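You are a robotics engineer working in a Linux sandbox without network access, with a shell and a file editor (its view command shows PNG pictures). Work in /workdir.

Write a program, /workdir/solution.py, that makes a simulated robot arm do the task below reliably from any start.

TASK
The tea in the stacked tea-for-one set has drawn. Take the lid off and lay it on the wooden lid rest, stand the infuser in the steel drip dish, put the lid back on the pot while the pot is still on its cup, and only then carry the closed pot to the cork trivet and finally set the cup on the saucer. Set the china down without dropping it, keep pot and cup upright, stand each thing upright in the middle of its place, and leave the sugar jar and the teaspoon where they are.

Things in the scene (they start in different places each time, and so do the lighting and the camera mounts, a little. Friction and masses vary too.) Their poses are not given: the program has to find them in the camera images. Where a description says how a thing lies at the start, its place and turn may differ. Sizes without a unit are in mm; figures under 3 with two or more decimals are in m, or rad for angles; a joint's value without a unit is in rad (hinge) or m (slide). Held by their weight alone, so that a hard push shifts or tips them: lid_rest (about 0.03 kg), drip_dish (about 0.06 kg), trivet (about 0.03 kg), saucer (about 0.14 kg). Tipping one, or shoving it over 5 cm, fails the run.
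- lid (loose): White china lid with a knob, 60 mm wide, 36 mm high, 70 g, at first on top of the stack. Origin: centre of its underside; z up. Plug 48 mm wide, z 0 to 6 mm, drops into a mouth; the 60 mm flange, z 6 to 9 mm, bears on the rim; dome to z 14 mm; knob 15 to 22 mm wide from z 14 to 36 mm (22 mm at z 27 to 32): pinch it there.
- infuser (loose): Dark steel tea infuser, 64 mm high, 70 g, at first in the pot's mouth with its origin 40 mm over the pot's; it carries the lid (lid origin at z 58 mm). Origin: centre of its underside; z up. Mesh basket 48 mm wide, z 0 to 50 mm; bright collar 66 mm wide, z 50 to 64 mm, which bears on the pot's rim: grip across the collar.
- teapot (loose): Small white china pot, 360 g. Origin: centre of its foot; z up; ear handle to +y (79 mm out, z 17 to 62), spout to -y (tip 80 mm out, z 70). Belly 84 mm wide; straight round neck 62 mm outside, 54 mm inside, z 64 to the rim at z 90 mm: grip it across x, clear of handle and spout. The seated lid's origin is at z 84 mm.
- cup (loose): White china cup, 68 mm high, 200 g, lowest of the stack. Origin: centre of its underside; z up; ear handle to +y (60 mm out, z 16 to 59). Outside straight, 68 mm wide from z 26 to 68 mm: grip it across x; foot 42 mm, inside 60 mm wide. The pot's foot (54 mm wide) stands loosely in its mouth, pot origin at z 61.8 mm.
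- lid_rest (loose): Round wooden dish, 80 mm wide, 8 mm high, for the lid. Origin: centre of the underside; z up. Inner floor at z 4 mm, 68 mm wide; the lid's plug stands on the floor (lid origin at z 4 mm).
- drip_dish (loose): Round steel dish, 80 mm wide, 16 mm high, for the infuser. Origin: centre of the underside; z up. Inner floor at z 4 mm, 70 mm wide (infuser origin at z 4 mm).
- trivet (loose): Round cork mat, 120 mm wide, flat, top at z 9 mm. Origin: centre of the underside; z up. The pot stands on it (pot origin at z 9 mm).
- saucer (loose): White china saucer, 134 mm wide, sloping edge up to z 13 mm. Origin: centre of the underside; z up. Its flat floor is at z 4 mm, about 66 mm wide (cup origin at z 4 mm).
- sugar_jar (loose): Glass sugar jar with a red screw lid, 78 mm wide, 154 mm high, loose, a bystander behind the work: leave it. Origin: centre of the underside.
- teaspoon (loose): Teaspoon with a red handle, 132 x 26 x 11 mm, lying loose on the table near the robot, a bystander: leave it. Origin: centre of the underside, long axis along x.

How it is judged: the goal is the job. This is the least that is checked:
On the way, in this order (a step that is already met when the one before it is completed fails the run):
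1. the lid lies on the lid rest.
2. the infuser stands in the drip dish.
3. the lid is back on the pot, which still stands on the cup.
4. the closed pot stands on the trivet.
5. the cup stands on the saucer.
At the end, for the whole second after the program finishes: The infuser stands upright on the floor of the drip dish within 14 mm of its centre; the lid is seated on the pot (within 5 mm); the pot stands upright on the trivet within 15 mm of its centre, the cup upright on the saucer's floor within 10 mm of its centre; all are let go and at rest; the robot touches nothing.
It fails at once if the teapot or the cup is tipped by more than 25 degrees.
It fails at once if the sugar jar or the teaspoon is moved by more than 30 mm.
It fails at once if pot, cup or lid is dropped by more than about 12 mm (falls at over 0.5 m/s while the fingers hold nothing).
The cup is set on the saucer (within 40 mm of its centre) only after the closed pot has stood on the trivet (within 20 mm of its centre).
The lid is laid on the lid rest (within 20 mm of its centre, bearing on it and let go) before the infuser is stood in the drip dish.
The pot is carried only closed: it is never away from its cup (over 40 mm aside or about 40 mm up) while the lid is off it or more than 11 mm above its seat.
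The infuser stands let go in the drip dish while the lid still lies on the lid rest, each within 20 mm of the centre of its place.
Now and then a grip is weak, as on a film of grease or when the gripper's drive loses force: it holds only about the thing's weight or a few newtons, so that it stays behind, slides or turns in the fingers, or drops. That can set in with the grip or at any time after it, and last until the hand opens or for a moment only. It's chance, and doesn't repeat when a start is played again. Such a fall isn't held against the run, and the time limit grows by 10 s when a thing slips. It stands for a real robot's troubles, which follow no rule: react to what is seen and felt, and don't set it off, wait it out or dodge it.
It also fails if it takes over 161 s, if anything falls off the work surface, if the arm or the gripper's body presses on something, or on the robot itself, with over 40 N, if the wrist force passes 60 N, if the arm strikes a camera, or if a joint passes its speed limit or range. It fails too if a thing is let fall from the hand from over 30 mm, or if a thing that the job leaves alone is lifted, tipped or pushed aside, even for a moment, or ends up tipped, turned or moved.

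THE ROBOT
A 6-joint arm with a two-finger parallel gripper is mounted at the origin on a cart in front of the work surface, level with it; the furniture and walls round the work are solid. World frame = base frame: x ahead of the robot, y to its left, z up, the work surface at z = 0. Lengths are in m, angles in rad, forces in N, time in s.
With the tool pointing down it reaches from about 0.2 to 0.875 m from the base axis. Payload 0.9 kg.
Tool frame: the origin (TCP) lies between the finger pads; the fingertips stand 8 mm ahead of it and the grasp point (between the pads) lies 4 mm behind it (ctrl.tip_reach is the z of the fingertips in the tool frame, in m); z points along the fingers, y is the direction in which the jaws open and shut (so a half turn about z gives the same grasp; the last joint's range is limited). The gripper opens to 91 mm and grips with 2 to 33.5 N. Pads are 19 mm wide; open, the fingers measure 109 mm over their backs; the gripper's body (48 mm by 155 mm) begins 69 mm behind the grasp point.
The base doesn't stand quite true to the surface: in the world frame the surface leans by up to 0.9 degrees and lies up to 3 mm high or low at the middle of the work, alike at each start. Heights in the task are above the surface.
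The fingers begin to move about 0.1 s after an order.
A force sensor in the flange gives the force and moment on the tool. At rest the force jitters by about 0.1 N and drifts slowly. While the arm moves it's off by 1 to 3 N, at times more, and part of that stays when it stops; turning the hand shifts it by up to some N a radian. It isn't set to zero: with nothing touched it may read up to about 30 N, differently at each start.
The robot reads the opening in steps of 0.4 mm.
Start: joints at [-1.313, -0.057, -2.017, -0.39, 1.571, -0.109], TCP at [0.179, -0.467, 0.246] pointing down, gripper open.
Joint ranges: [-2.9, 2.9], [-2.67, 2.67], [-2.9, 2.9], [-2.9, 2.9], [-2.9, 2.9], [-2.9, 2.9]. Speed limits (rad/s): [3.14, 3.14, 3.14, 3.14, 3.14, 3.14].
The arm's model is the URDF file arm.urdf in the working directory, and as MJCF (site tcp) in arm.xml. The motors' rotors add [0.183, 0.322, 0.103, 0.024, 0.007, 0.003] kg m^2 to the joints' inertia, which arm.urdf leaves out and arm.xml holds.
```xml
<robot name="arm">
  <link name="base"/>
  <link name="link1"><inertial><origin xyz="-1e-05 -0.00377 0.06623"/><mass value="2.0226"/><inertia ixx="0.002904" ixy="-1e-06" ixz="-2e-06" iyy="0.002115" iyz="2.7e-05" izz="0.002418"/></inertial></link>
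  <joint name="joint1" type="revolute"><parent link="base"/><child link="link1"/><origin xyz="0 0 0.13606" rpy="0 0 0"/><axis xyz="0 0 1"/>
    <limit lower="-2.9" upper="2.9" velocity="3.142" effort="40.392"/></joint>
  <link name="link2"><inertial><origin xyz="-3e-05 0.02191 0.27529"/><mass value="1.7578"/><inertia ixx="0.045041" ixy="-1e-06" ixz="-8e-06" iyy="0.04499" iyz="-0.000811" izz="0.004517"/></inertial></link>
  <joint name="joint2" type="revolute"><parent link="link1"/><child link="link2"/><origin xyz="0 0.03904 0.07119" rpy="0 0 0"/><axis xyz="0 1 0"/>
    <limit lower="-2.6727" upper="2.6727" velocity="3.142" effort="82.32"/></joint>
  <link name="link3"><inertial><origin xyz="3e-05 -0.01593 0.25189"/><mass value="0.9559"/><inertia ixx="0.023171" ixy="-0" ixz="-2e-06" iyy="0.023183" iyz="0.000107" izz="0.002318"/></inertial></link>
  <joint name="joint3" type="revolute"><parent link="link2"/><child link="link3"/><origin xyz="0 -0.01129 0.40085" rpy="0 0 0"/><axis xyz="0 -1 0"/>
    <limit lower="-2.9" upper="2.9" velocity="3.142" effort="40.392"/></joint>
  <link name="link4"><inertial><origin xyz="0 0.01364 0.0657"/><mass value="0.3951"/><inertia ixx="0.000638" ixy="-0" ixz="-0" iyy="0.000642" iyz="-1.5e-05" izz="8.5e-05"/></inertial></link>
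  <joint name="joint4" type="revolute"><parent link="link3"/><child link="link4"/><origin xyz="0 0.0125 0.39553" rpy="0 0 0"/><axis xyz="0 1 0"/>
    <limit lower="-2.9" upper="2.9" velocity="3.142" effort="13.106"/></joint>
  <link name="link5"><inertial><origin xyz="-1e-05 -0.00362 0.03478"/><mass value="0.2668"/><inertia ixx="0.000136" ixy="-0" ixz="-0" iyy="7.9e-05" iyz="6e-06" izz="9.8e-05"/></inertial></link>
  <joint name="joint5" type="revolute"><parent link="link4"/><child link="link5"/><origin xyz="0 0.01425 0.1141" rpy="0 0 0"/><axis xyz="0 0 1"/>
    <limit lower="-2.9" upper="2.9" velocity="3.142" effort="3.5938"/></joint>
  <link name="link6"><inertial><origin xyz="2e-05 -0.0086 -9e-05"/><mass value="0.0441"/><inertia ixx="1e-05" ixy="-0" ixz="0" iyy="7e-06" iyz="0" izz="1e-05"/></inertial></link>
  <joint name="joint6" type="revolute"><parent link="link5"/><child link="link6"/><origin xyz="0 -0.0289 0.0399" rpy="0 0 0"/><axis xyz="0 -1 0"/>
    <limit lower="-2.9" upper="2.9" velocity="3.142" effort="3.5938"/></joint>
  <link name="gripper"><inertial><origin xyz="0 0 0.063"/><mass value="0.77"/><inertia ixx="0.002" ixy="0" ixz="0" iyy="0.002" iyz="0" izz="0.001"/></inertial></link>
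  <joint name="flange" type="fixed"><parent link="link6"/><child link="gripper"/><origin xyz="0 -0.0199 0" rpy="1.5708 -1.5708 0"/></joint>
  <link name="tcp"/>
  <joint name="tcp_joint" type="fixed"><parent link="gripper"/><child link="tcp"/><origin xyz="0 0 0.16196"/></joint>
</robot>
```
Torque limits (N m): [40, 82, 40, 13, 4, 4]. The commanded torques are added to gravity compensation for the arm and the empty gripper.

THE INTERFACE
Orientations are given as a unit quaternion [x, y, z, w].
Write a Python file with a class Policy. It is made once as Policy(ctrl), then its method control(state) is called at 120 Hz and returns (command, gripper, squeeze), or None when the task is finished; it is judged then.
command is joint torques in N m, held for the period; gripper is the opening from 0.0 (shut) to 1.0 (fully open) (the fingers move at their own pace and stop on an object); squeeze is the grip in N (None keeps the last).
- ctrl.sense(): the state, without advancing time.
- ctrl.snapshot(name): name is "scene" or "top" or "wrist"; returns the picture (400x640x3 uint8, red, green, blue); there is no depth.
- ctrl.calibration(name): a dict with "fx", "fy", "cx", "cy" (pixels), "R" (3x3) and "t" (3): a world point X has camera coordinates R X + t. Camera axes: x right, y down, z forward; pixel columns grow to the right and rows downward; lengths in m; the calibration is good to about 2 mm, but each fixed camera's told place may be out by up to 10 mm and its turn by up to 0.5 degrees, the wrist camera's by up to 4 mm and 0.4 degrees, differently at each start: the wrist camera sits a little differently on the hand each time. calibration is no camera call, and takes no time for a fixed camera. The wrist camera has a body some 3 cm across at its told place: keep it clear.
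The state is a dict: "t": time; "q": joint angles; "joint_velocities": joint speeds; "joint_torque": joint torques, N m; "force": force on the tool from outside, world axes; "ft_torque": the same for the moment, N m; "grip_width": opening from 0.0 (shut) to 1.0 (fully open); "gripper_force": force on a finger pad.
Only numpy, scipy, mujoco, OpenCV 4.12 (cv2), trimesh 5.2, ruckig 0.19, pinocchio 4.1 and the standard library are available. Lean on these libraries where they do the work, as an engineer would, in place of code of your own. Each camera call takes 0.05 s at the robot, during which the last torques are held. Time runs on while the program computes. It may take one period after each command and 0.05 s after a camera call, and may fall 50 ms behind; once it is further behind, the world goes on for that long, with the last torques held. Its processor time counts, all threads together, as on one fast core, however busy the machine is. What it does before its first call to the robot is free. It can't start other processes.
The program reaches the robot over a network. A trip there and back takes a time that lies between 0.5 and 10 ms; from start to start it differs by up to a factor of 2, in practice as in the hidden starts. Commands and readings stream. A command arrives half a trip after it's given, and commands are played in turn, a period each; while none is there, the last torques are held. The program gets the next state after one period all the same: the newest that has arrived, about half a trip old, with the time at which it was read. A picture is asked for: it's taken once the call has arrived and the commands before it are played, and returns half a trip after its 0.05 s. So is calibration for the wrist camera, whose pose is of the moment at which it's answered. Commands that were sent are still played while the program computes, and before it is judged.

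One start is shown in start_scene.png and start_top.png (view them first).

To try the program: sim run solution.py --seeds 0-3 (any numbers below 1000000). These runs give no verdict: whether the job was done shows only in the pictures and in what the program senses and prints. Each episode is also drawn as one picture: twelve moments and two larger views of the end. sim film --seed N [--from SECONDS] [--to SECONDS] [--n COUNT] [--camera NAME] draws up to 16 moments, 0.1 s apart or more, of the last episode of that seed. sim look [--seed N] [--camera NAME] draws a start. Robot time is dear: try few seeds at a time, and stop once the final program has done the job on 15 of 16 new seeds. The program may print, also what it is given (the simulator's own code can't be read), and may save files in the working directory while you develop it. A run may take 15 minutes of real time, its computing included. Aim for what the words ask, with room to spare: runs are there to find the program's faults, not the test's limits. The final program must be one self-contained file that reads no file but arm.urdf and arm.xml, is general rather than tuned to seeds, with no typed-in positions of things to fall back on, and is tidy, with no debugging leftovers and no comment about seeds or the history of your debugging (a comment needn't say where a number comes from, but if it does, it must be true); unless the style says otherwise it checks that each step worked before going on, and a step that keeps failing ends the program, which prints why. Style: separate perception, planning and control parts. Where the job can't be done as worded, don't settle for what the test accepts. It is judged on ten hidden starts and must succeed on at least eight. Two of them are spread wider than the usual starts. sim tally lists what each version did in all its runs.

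View /workdir/start_scene.png

View /workdir/start_top.png

```bash
cd /workdir; ls -la; cat arm.xml; cat arm.urdf | head -50; sim --help; sim run --help; sim look --help; sim film --help; nproc; free -g
```

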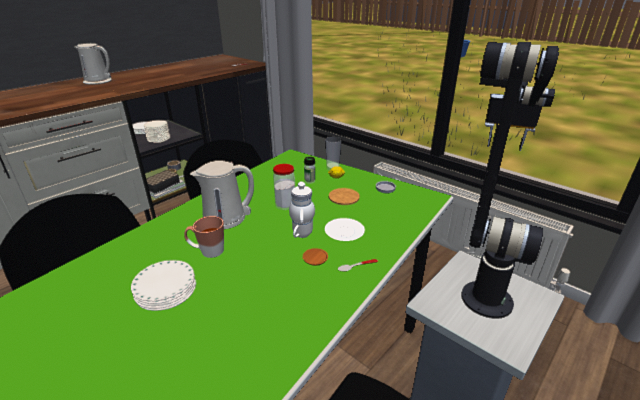

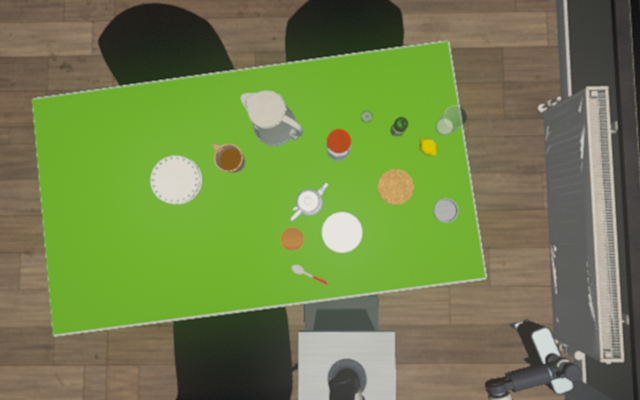

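```text
total 712
drwxr-xr-x  3 agent agent   4096 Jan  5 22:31 .
drwxr-xr-x 23 root  root    4096 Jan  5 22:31 ..
-rw-r--r--  1 agent agent   3027 Jan  1  1970 arm.urdf
-rw-r--r--  1 agent agent   2070 Jan  1  1970 arm.xml
drwxr-xr-x  2 agent agent   4096 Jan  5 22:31 pics
-rw-r--r--  1 agent agent 387530 Jan  1  1970 start_scene.png
-rw-r--r--  1 agent agent 316290 Jan  1  1970 start_top.png
<mujoco model="arm">
  <compiler angle="radian" eulerseq="XYZ"/>
  <worldbody>
    <body name="link1" pos="0 0 0.13606" euler="0 0 0">
      <joint name="joint1" axis="0 0 1" range="-2.9 2.9" armature="0.183"/>
      <inertial pos="-1e-05 -0.00377 0.06623" mass="2.0226" fullinertia="0.002904 0.002115 0.002418 -1e-06 -2e-06 2.7e-05"/>
      <body name="link2" pos="0 0.03904 0.07119" euler="0 0 0">
        <joint name="joint2" axis="0 1 0" range="-2.6727 2.6727" armature="0.322"/>
        <inertial pos="-3e-05 0.02191 0.27529" mass="1.7578" fullinertia="0.045041 0.04499 0.004517 -1e-06 -8e-06 -0.000811"/>
        <body name="link3" pos="0 -0.01129 0.40085" euler="0 0 0">
          <joint name="joint3" axis="0 -1 0" range="-2.9 2.9" armature="0.103"/>
          <inertial pos="3e-05 -0.01593 0.25189" mass="0.9559" fullinertia="0.023171 0.023183 0.002318 -0 -2e-06 0.000107"/>
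          <body name="link4" pos="0 0.0125 0.39553" euler="0 0 0">
            <joint name="joint4" axis="0 1 0" range="-2.9 2.9" armature="0.0243"/>
            <inertial pos="0 0.01364 0.0657" mass="0.3951" fullinertia="0.000638 0.000642 8.5e-05 -0 -0 -1.5e-05"/>
            <body name="link5" pos="0 0.01425 0.1141" euler="0 0 0">
              <joint name="joint5" axis="0 0 1" range="-2.9 2.9" armature="0.00705"/>
              <inertial pos="-1e-05 -0.00362 0.03478" mass="0.2668" fullinertia="0.000136 7.9e-05 9.8e-05 -0 -0 6e-06"/>
              <body name="link6" pos="0 -0.0289 0.0399" euler="0 0 0">
                <joint name="joint6" axis="0 -1 0" range="-2.9 2.9" armature="0.00328"/>
                <inertial pos="2e-05 -0.0086 -9e-05" mass="0.0441" fullinertia="1e-05 7e-06 1e-05 -0 0 0"/>
                <body name="gripper" pos="0 -0.0199 0" euler="1.5708 -1.5708 0">
                  <inertial pos="0 0 0.063" mass="0.77" diaginertia="0.002 0.002 0.001"/>
                  <site name="tcp" pos="0 0 0.16196"/>
                </body>
              </body>
            </body>
          </body>
        </body>
      </body>
    </body>
  </worldbody>
</mujoco><robot name="arm">
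  <link name="base"/>
  <link name="link1"><inertial><origin xyz="-1e-05 -0.00377 0.06623"/><mass value="2.0226"/><inertia ixx="0.002904" ixy="-1e-06" ixz="-2e-06" iyy="0.002115" iyz="2.7e-05" izz="0.002418"/></inertial></link>
  <joint name="joint1" type="revolute"><parent link="base"/><child link="link1"/><origin xyz="0 0 0.13606" rpy="0 0 0"/><axis xyz="0 0 1"/>
    <limit lower="-2.9" upper="2.9" velocity="3.142" effort="40.392"/></joint>
  <link name="link2"><inertial><origin xyz="-3e-05 0.02191 0.27529"/><mass value="1.7578"/><inertia ixx="0.045041" ixy="-1e-06" ixz="-8e-06" iyy="0.04499" iyz="-0.000811" izz="0.004517"/></inertial></link>
  <joint name="joint2" type="revolute"><parent link="link1"/><child link="link2"/><origin xyz="0 0.03904 0.07119" rpy="0 0 0"/><axis xyz="0 1 0"/>
    <limit lower="-2.6727" upper="2.6727" velocity="3.142" effort="82.32"/></joint>
  <link name="link3"><inertial><origin xyz="3e-05 -0.01593 0.25189"/><mass value="0.9559"/><inertia ixx="0.023171" ixy="-0" ixz="-2e-06" iyy="0.023183" iyz="0.000107" izz="0.002318"/></inertial></link>
  <joint name="joint3" type="revolute"><parent link="link2"/><child link="link3"/><origin xyz="0 -0.01129 0.40085" rpy="0 0 0"/><axis xyz="0 -1 0"/>
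    <limit lower="-2.9" upper="2.9" velocity="3.142" effort="40.392"/></joint>
  <link name="link4"><inertial><origin xyz="0 0.01364 0.0657"/><mass value="0.3951"/><inertia ixx="0.000638" ixy="-0" ixz="-0" iyy="0.000642" iyz="-1.5e-05" izz="8.5e-05"/></inertial></link>
  <joint name="joint4" type="revolute"><parent link="link3"/><child link="link4"/><origin xyz="0 0.0125 0.39553" rpy="0 0 0"/><axis xyz="0 1 0"/>
    <limit lower="-2.9" upper="2.9" velocity="3.142" effort="13.106"/></joint>
  <link name="link5"><inertial><origin xyz="-1e-05 -0.00362 0.03478"/><mass value="0.2668"/><inertia ixx="0.000136" ixy="-0" ixz="-0" iyy="7.9e-05" iyz="6e-06" izz="9.8e-05"/></inertial></link>
  <joint name="joint5" type="revolute"><parent link="link4"/><child link="link5"/><origin xyz="0 0.01425 0.1141" rpy="0 0 0"/><axis xyz="0 0 1"/>
    <limit lower="-2.9" upper="2.9" velocity="3.142" effort="3.5938"/></joint>
  <link name="link6"><inertial><origin xyz="2e-05 -0.0086 -9e-05"/><mass value="0.0441"/><inertia ixx="1e-05" ixy="-0" ixz="0" iyy="7e-06" iyz="0" izz="1e-05"/></inertial></link>
  <joint name="joint6" type="revolute"><parent link="link5"/><child link="link6"/><origin xyz="0 -0.0289 0.0399" rpy="0 0 0"/><axis xyz="0 -1 0"/>
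    <limit lower="-2.9" upper="2.9" velocity="3.142" effort="3.5938"/></joint>
  <link name="gripper"><inertial><origin xyz="0 0 0.063"/><mass value="0.77"/><inertia ixx="0.002" ixy="0" ixz="0" iyy="0.002" iyz="0" izz="0.001"/></inertial></link>
  <joint name="flange" type="fixed"><parent link="link6"/><child link="gripper"/><origin xyz="0 -0.0199 0" rpy="1.5708 -1.5708 0"/></joint>
  <link name="tcp"/>
  <joint name="tcp_joint" type="fixed"><parent link="gripper"/><child link="tcp"/><origin xyz="0 0 0.16196"/></joint>
</robot>usage: sim [-h] {run,look,film,tally} ...

positional arguments:
  {run,look,film,tally}

options:
  -h, --help            show this help message and exit
usage: sim run [-h] [--seeds SEEDS] [--film] program

positional arguments:
  program

options:
  -h, --help     show this help message and exit
  --seeds SEEDS
  --film
usage: sim look [-h] [--seed SEED] [--camera CAMERA]

options:
  -h, --help       show this help message and exit
  --seed SEED
  --camera CAMERA
usage: sim film [-h] [--seed SEED] [--from START] [--to STOP] [--n N]
                [--camera CAMERA]

options:
  -h, --help       show this help message and exit
  --seed SEED
  --from START
  --to STOP
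  --n N
  --camera CAMERA
4
               total        used        free      shared  buff/cache   available
Mem:               7           0           6           0           0           7
Swap:              0           0           0
```

```bash
cd /workdir; for s in 1 2 3 4 5 6 7 8; do sim look --seed $s --camera top; done; sim look --seed 1 --camera wrist; sim look --seed 2; ls pics; sim tally
```

```text
picture: /workdir/pics/look_1.png
picture: /workdir/pics/look_2.png
picture: /workdir/pics/look_3.png
picture: /workdir/pics/look_4.png
picture: /workdir/pics/look_5.png
picture: /workdir/pics/look_6.png
picture: /workdir/pics/look_7.png
picture: /workdir/pics/look_8.png
picture: /workdir/pics/look_9.png
picture: /workdir/pics/look_10.png
look_1.png
look_10.png
look_2.png
look_3.png
look_4.png
look_5.png
look_6.png
look_7.png
look_8.png
look_9.png
no runs yet
```

```bash
cd /workdir; python -c "
import cv2,numpy as np
im=[cv2.imread(f'pics/look_{i}.png') for i in range(1,11)]
print([i.shape for i in im])
cv2.imwrite('m.png',np.vstack([np.hstack(im[i:i+2]) for i in range(0,8,2)]))
"
```

View /workdir/m.png

View /workdir/pics/look_9.png

View /workdir/pics/look_10.png

```text
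[(400, 640, 3), (400, 640, 3), (400, 640, 3), (400, 640, 3), (400, 640, 3), (400, 640, 3), (400, 640, 3), (400, 640, 3), (400, 640, 3), (400, 640, 3)]
```

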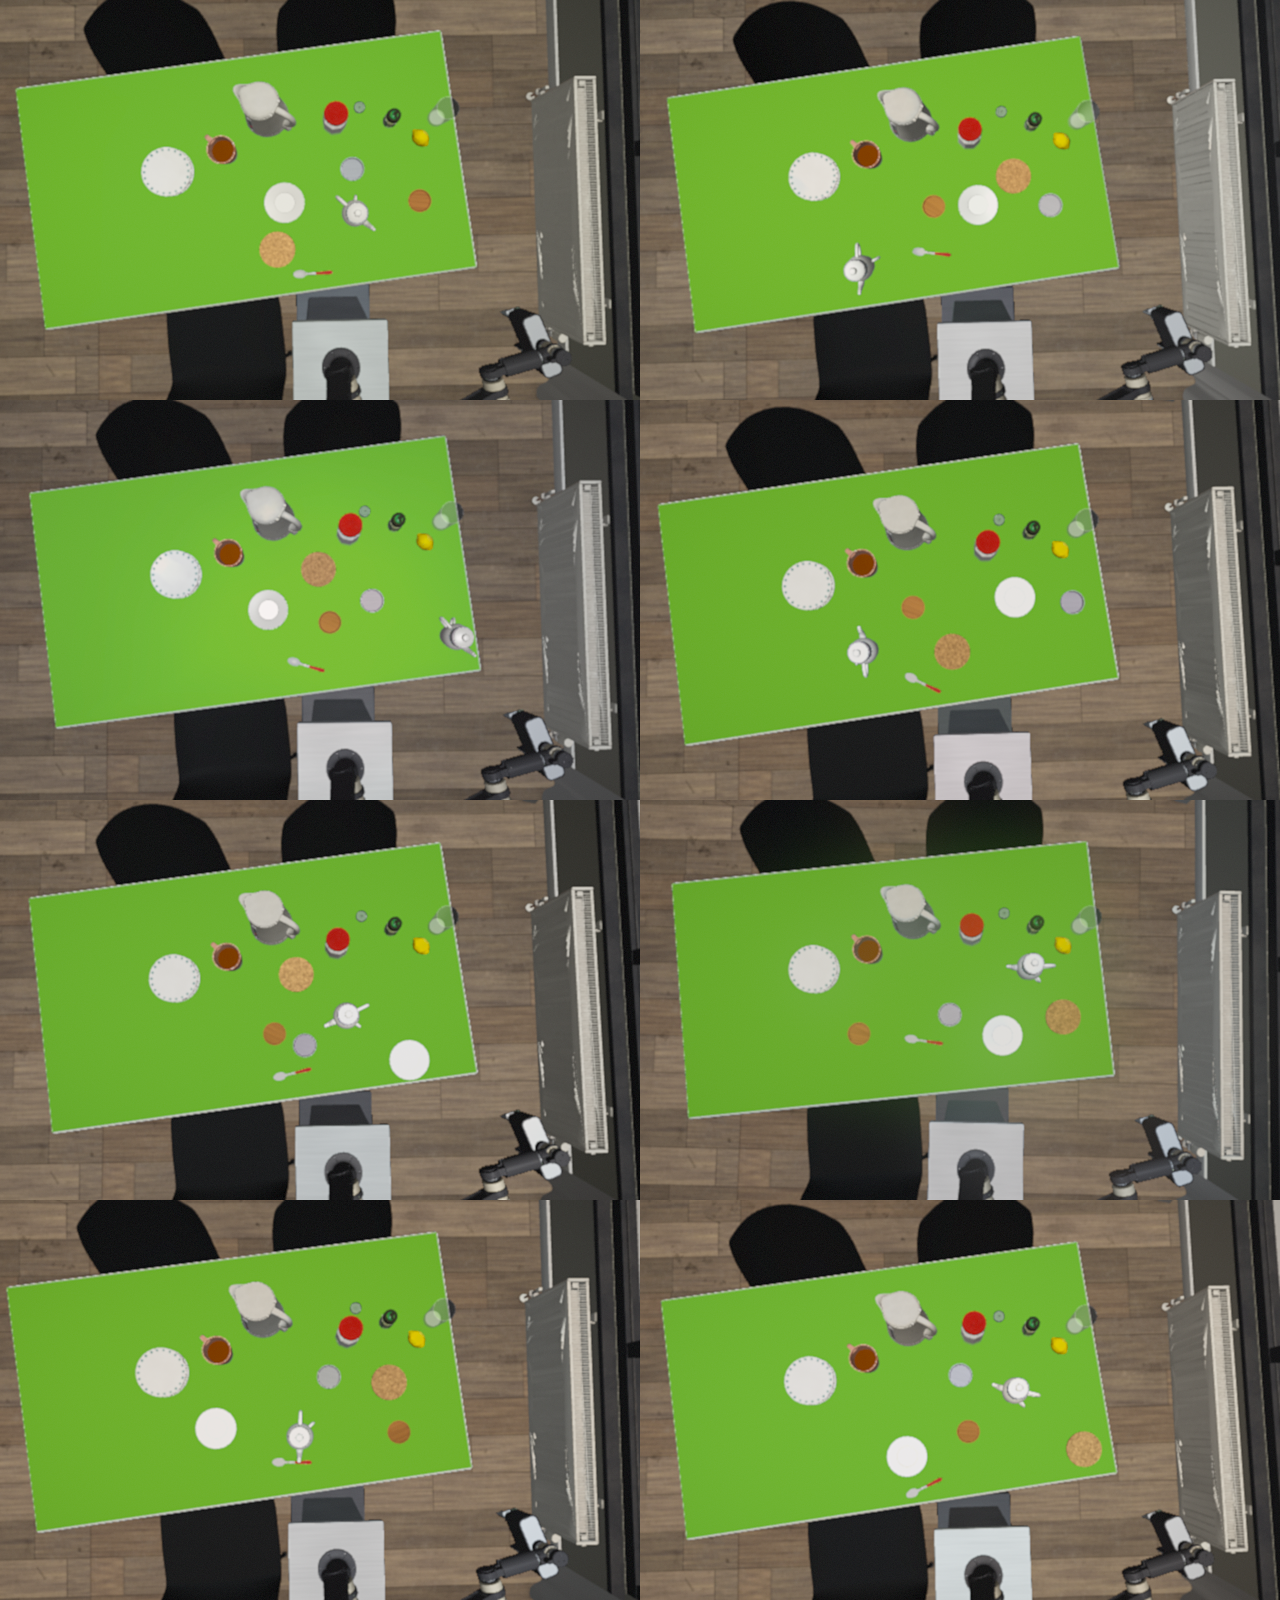

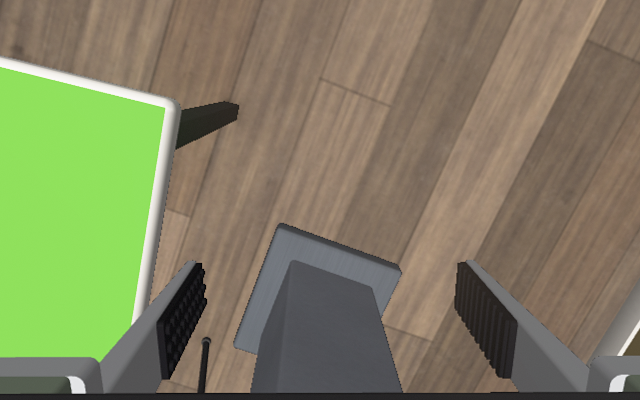

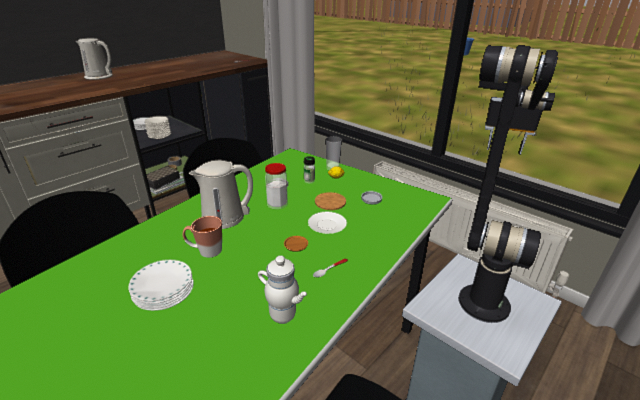

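```bash
mkdir -p /workdir/dev /workdir/data; cd /workdir; cat > dev/probe0.py <<'E'
import numpy as np, mujoco, pickle, time, os
np.set_printoptions(precision=4,suppress=True)
class Policy:
    def __init__(s,ctrl):
        s.c=ctrl
        m=mujoco.MjModel.from_xml_path('arm.xml'); d=mujoco.MjData(m)
        st=ctrl.sense(); print(st, os.getcwd(), __file__ if '__file__' in globals() else None); print([a for a in dir(ctrl) if not a.startswith('_')], ctrl.tip_reach)
        d.qpos[:]=st['q']; mujoco.mj_forward(m,d)
        p=d.site_xpos[0].copy(); R=d.site_xmat[0].reshape(3,3).copy(); print(p,R)
        for n in ['scene','top','wrist']:
            c=ctrl.calibration(n); print(n,c); Rc=np.array(c['R']); C=-Rc.T@np.array(c['t']); print('C',C)
        print('cam in tool',R.T@(C-p), R.T@Rc.T)
        s.n=0
    def control(s,st):
        s.n+=1
        if s.n<6 or s.n%20==0: print(st)
        if s.n>60: return None
        return np.zeros(6),1.0,10
E
sim run dev/probe0.py --seeds 1
```

```text
seed 1: ran (1.8 s)
  peaks (forces smoothed over 0.04 s; joint_speed as a share of its limit): {'wrist_N': 0.42, 'joint_speed': 0.02}
  printed:
    {'t': 0.0, 'q': array([-1.3119, -0.0549, -2.02  , -0.3869,  1.5739, -0.1093]), 'joint_velocities': array([-0.0003,  0.0003, -0.0013, -0.0001,  0.0016,  0.0012]), 'joint_torque': array([-0.0776, -8.4159,  9.3823, -1.962 , -0.0342,  0.0037]), 'force': array([ 0.7005, -6.3612, -2.6399]), 'ft_torque': array([0.0178, 0.0047, 0.0062]), 'gripper_force': 0.0, 'grip_width': 0.9981574906777804} /workdir /workdir/dev/probe0.py
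    ['IKError', 'calibration', 'sense', 'snapshot', 'tip_reach'] 0.008
    [ 0.1802 -0.465   0.2437] [[ 0.3599 -0.933   0.0011]
     [-0.933  -0.3599  0.0079]
     [-0.0069 -0.0038 -1.    ]]
    scene {'fx': 388.78989132616897, 'fy': 388.78989132616897, 'cx': 317.65086763009, 'cy': 200.32341441121375, 'R': array([[-0.7241, -0.6895, -0.0151],
           [-0.3437,  0.3797, -0.8589],
           [ 0.5979, -0.6167, -0.512 ]]), 't': array([0.4852, 0.2611, 1.0217])}
    C [-0.1698  0.8656  0.7547]
    top {'fx': 421.8680860381955, 'fy': 421.8680860381955, 'cx': 320.165714698476, 'cy': 201.87131481918374, 'R': array([[-0.0192, -0.9998,  0.    ],
           [-0.9992,  0.0192, -0.0349],
           [ 0.0349, -0.0007, -0.9994]]), 't': array([0.0806, 0.5419, 1.4057])}
    C [0.494  0.0712 1.4237]
    wrist {'fx': 441.68910212993524, 'fy': 441.68910212993524, 'cx': 313.79227179278666, 'cy': 202.23003346184436, 'R': array([[-0.9332, -0.3592, -0.0048],
           [-0.3476,  0.8996,  0.2645],
           [-0.0907,  0.2485, -0.9644]]), 't': array([0.0107, 0.4466, 0.5225])}
    C [ 0.2126 -0.5277  0.3858]
    cam in tool [ 0.0692 -0.0082 -0.1425] [[-0.0007 -0.9662 -0.2578]
     [ 1.     -0.0005 -0.0011]
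     [ 0.001  -0.2578  0.9662]]
    {'t': 0.0, 'q': array([-1.3119, -0.0549, -2.02  , -0.3869,  1.5739, -0.1093]), 'joint_velocities': array([-0.0003,  0.0003, -0.0013, -0.0001,  0.0016,  0.0012]), 'joint_torque': array([-0.0776, -8.4159,  9.3823, -1.962 , -0.0342,  0.0037]), 'force': array([ 0.7005, -6.3612, -2.6399]), 'ft_torque': array([0.0178, 0.0047, 0.0062]), 'gripper_force': 0.0, 'grip_width': 0.9981574906777804}
    {'t': 0.0083, 'q': array([-1.3119, -0.0549, -2.02  , -0.3869,  1.5739, -0.1093]), 'joint_velocities': array([-0.0005,  0.0002, -0.0004, -0.0016,  0.0003, -0.0014]), 'joint_torque': array([-0.0844, -8.5398,  9.3407, -1.8697, -0.0075, -0.0013]), 'force': array([ 0.971 , -6.3583, -3.0516]), 'ft_torque': array([0.0182, 0.0007, 0.0121]), 'gripper_force': 0.0, 'grip_width': 0.9981574906777804}
    {'t': 0.0167, 'q': array([-1.3119, -0.0549, -2.02  , -0.3868,  1.5739, -0.1093]), 'joint_velocities': array([-0.0017, -0.0016,  0.0005,  0.0003, -0.0007,  0.0002]), 'joint_torque': array([-0.0798, -8.5447,  9.3457, -1.8697, -0.0009, -0.0021]), 'force': array([ 0.8601, -6.8819, -3.1551]), 'ft_torque': array([ 0.015 , -0.0025, -0.0003]), 'gripper_force': 0.0, 'grip_width': 0.9981574906777804}
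    {'t': 0.025, 'q': array([-1.3119, -0.0549, -2.02  , -0.3868,  1.5739, -0.1093]), 'joint_velocities': array([ 0.0008, -0.0012, -0.0007,  0.0008, -0.0018,  0.0004]), 'joint_torque': array([-0.0809, -8.5418,  9.3416, -1.8718, -0.0056, -0.0026]), 'force': array([ 0.9692, -6.4584, -3.3933]), 'ft_torque': array([ 0.017 , -0.    ,  0.0074]), 'gripper_force': 0.0, 'grip_width': 0.9981574906777804}
    {'t': 0.0333, 'q': array([-1.3119, -0.0549, -2.02  , -0.3868,  1.5739, -0.1093]), 'joint_velocities': array([-0.0009, -0.0001,  0.0011, -0.0008,  0.    , -0.0009]), 'joint_torque': array([-0.079 , -8.5466,  9.3412, -1.8719, -0.0059, -0.0024]), 'force': array([ 0.7528, -6.4488, -2.9202]), 'ft_torque': array([0.013 , 0.0001, 0.0116]), 'gripper_force': 0.0, 'grip_width': 0.9981574906777804}
    {'t': 0.1583, 'q': array([-1.3119, -0.0549, -2.02  , -0.3869,  1.5739, -0.1093]), 'joint_velocities': array([ 0.0015,  0.0004,  0.0004, -0.0009,  0.0005,  0.0002]), 'joint_torque': array([-0.0854, -8.5479,  9.3403, -1.8696,  0.0012, -0.0007]), 'force': array([ 0.4206, -5.9008, -2.9564]), 'ft_torque': array([ 0.0061,  0.0048, -0.0001]), 'gripper_force': 0.0, 'grip_width': 0.9981574906777804}
    {'t': 0.325, 'q': array([-1.3119, -0.0549, -2.02  , -0.3869,  1.5739, -0.1093]), 'joint_velocities': array([-0.0006, -0.0004, -0.0004, -0.0019, -0.0014, -0.0001]), 'joint_torque': array([-0.0819, -8.5429,  9.343 , -1.8728, -0.0035,  0.0002]), 'force': array([ 0.5957, -5.7698, -2.7799]), 'ft_torque': array([ 0.0165, -0.0031, -0.0102]), 'gripper_force': 0.0, 'grip_width': 0.9981574906777804}
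    {'t': 0.4917, 'q': array([-1.3119, -0.0549, -2.02  , -0.3869,  1.5738, -0.1093]), 'joint_velocities': array([-0.0006, -0.0003,  0.0003, -0.0005, -0.0002,  0.0006]), 'joint_torque': array([-0.079 , -8.5382,  9.3392, -1.8718, -0.0041, -0.0047]), 'force': array([ 0.6055, -5.905 , -3.2573]), 'ft_torque': array([ 0.0191, -0.0021,  0.0003]), 'gripper_force': 0.0, 'grip_width': 0.9981574906777804}
seed 1 drawn, picture: /workdir/pics/film_1_1.png
1 run
```

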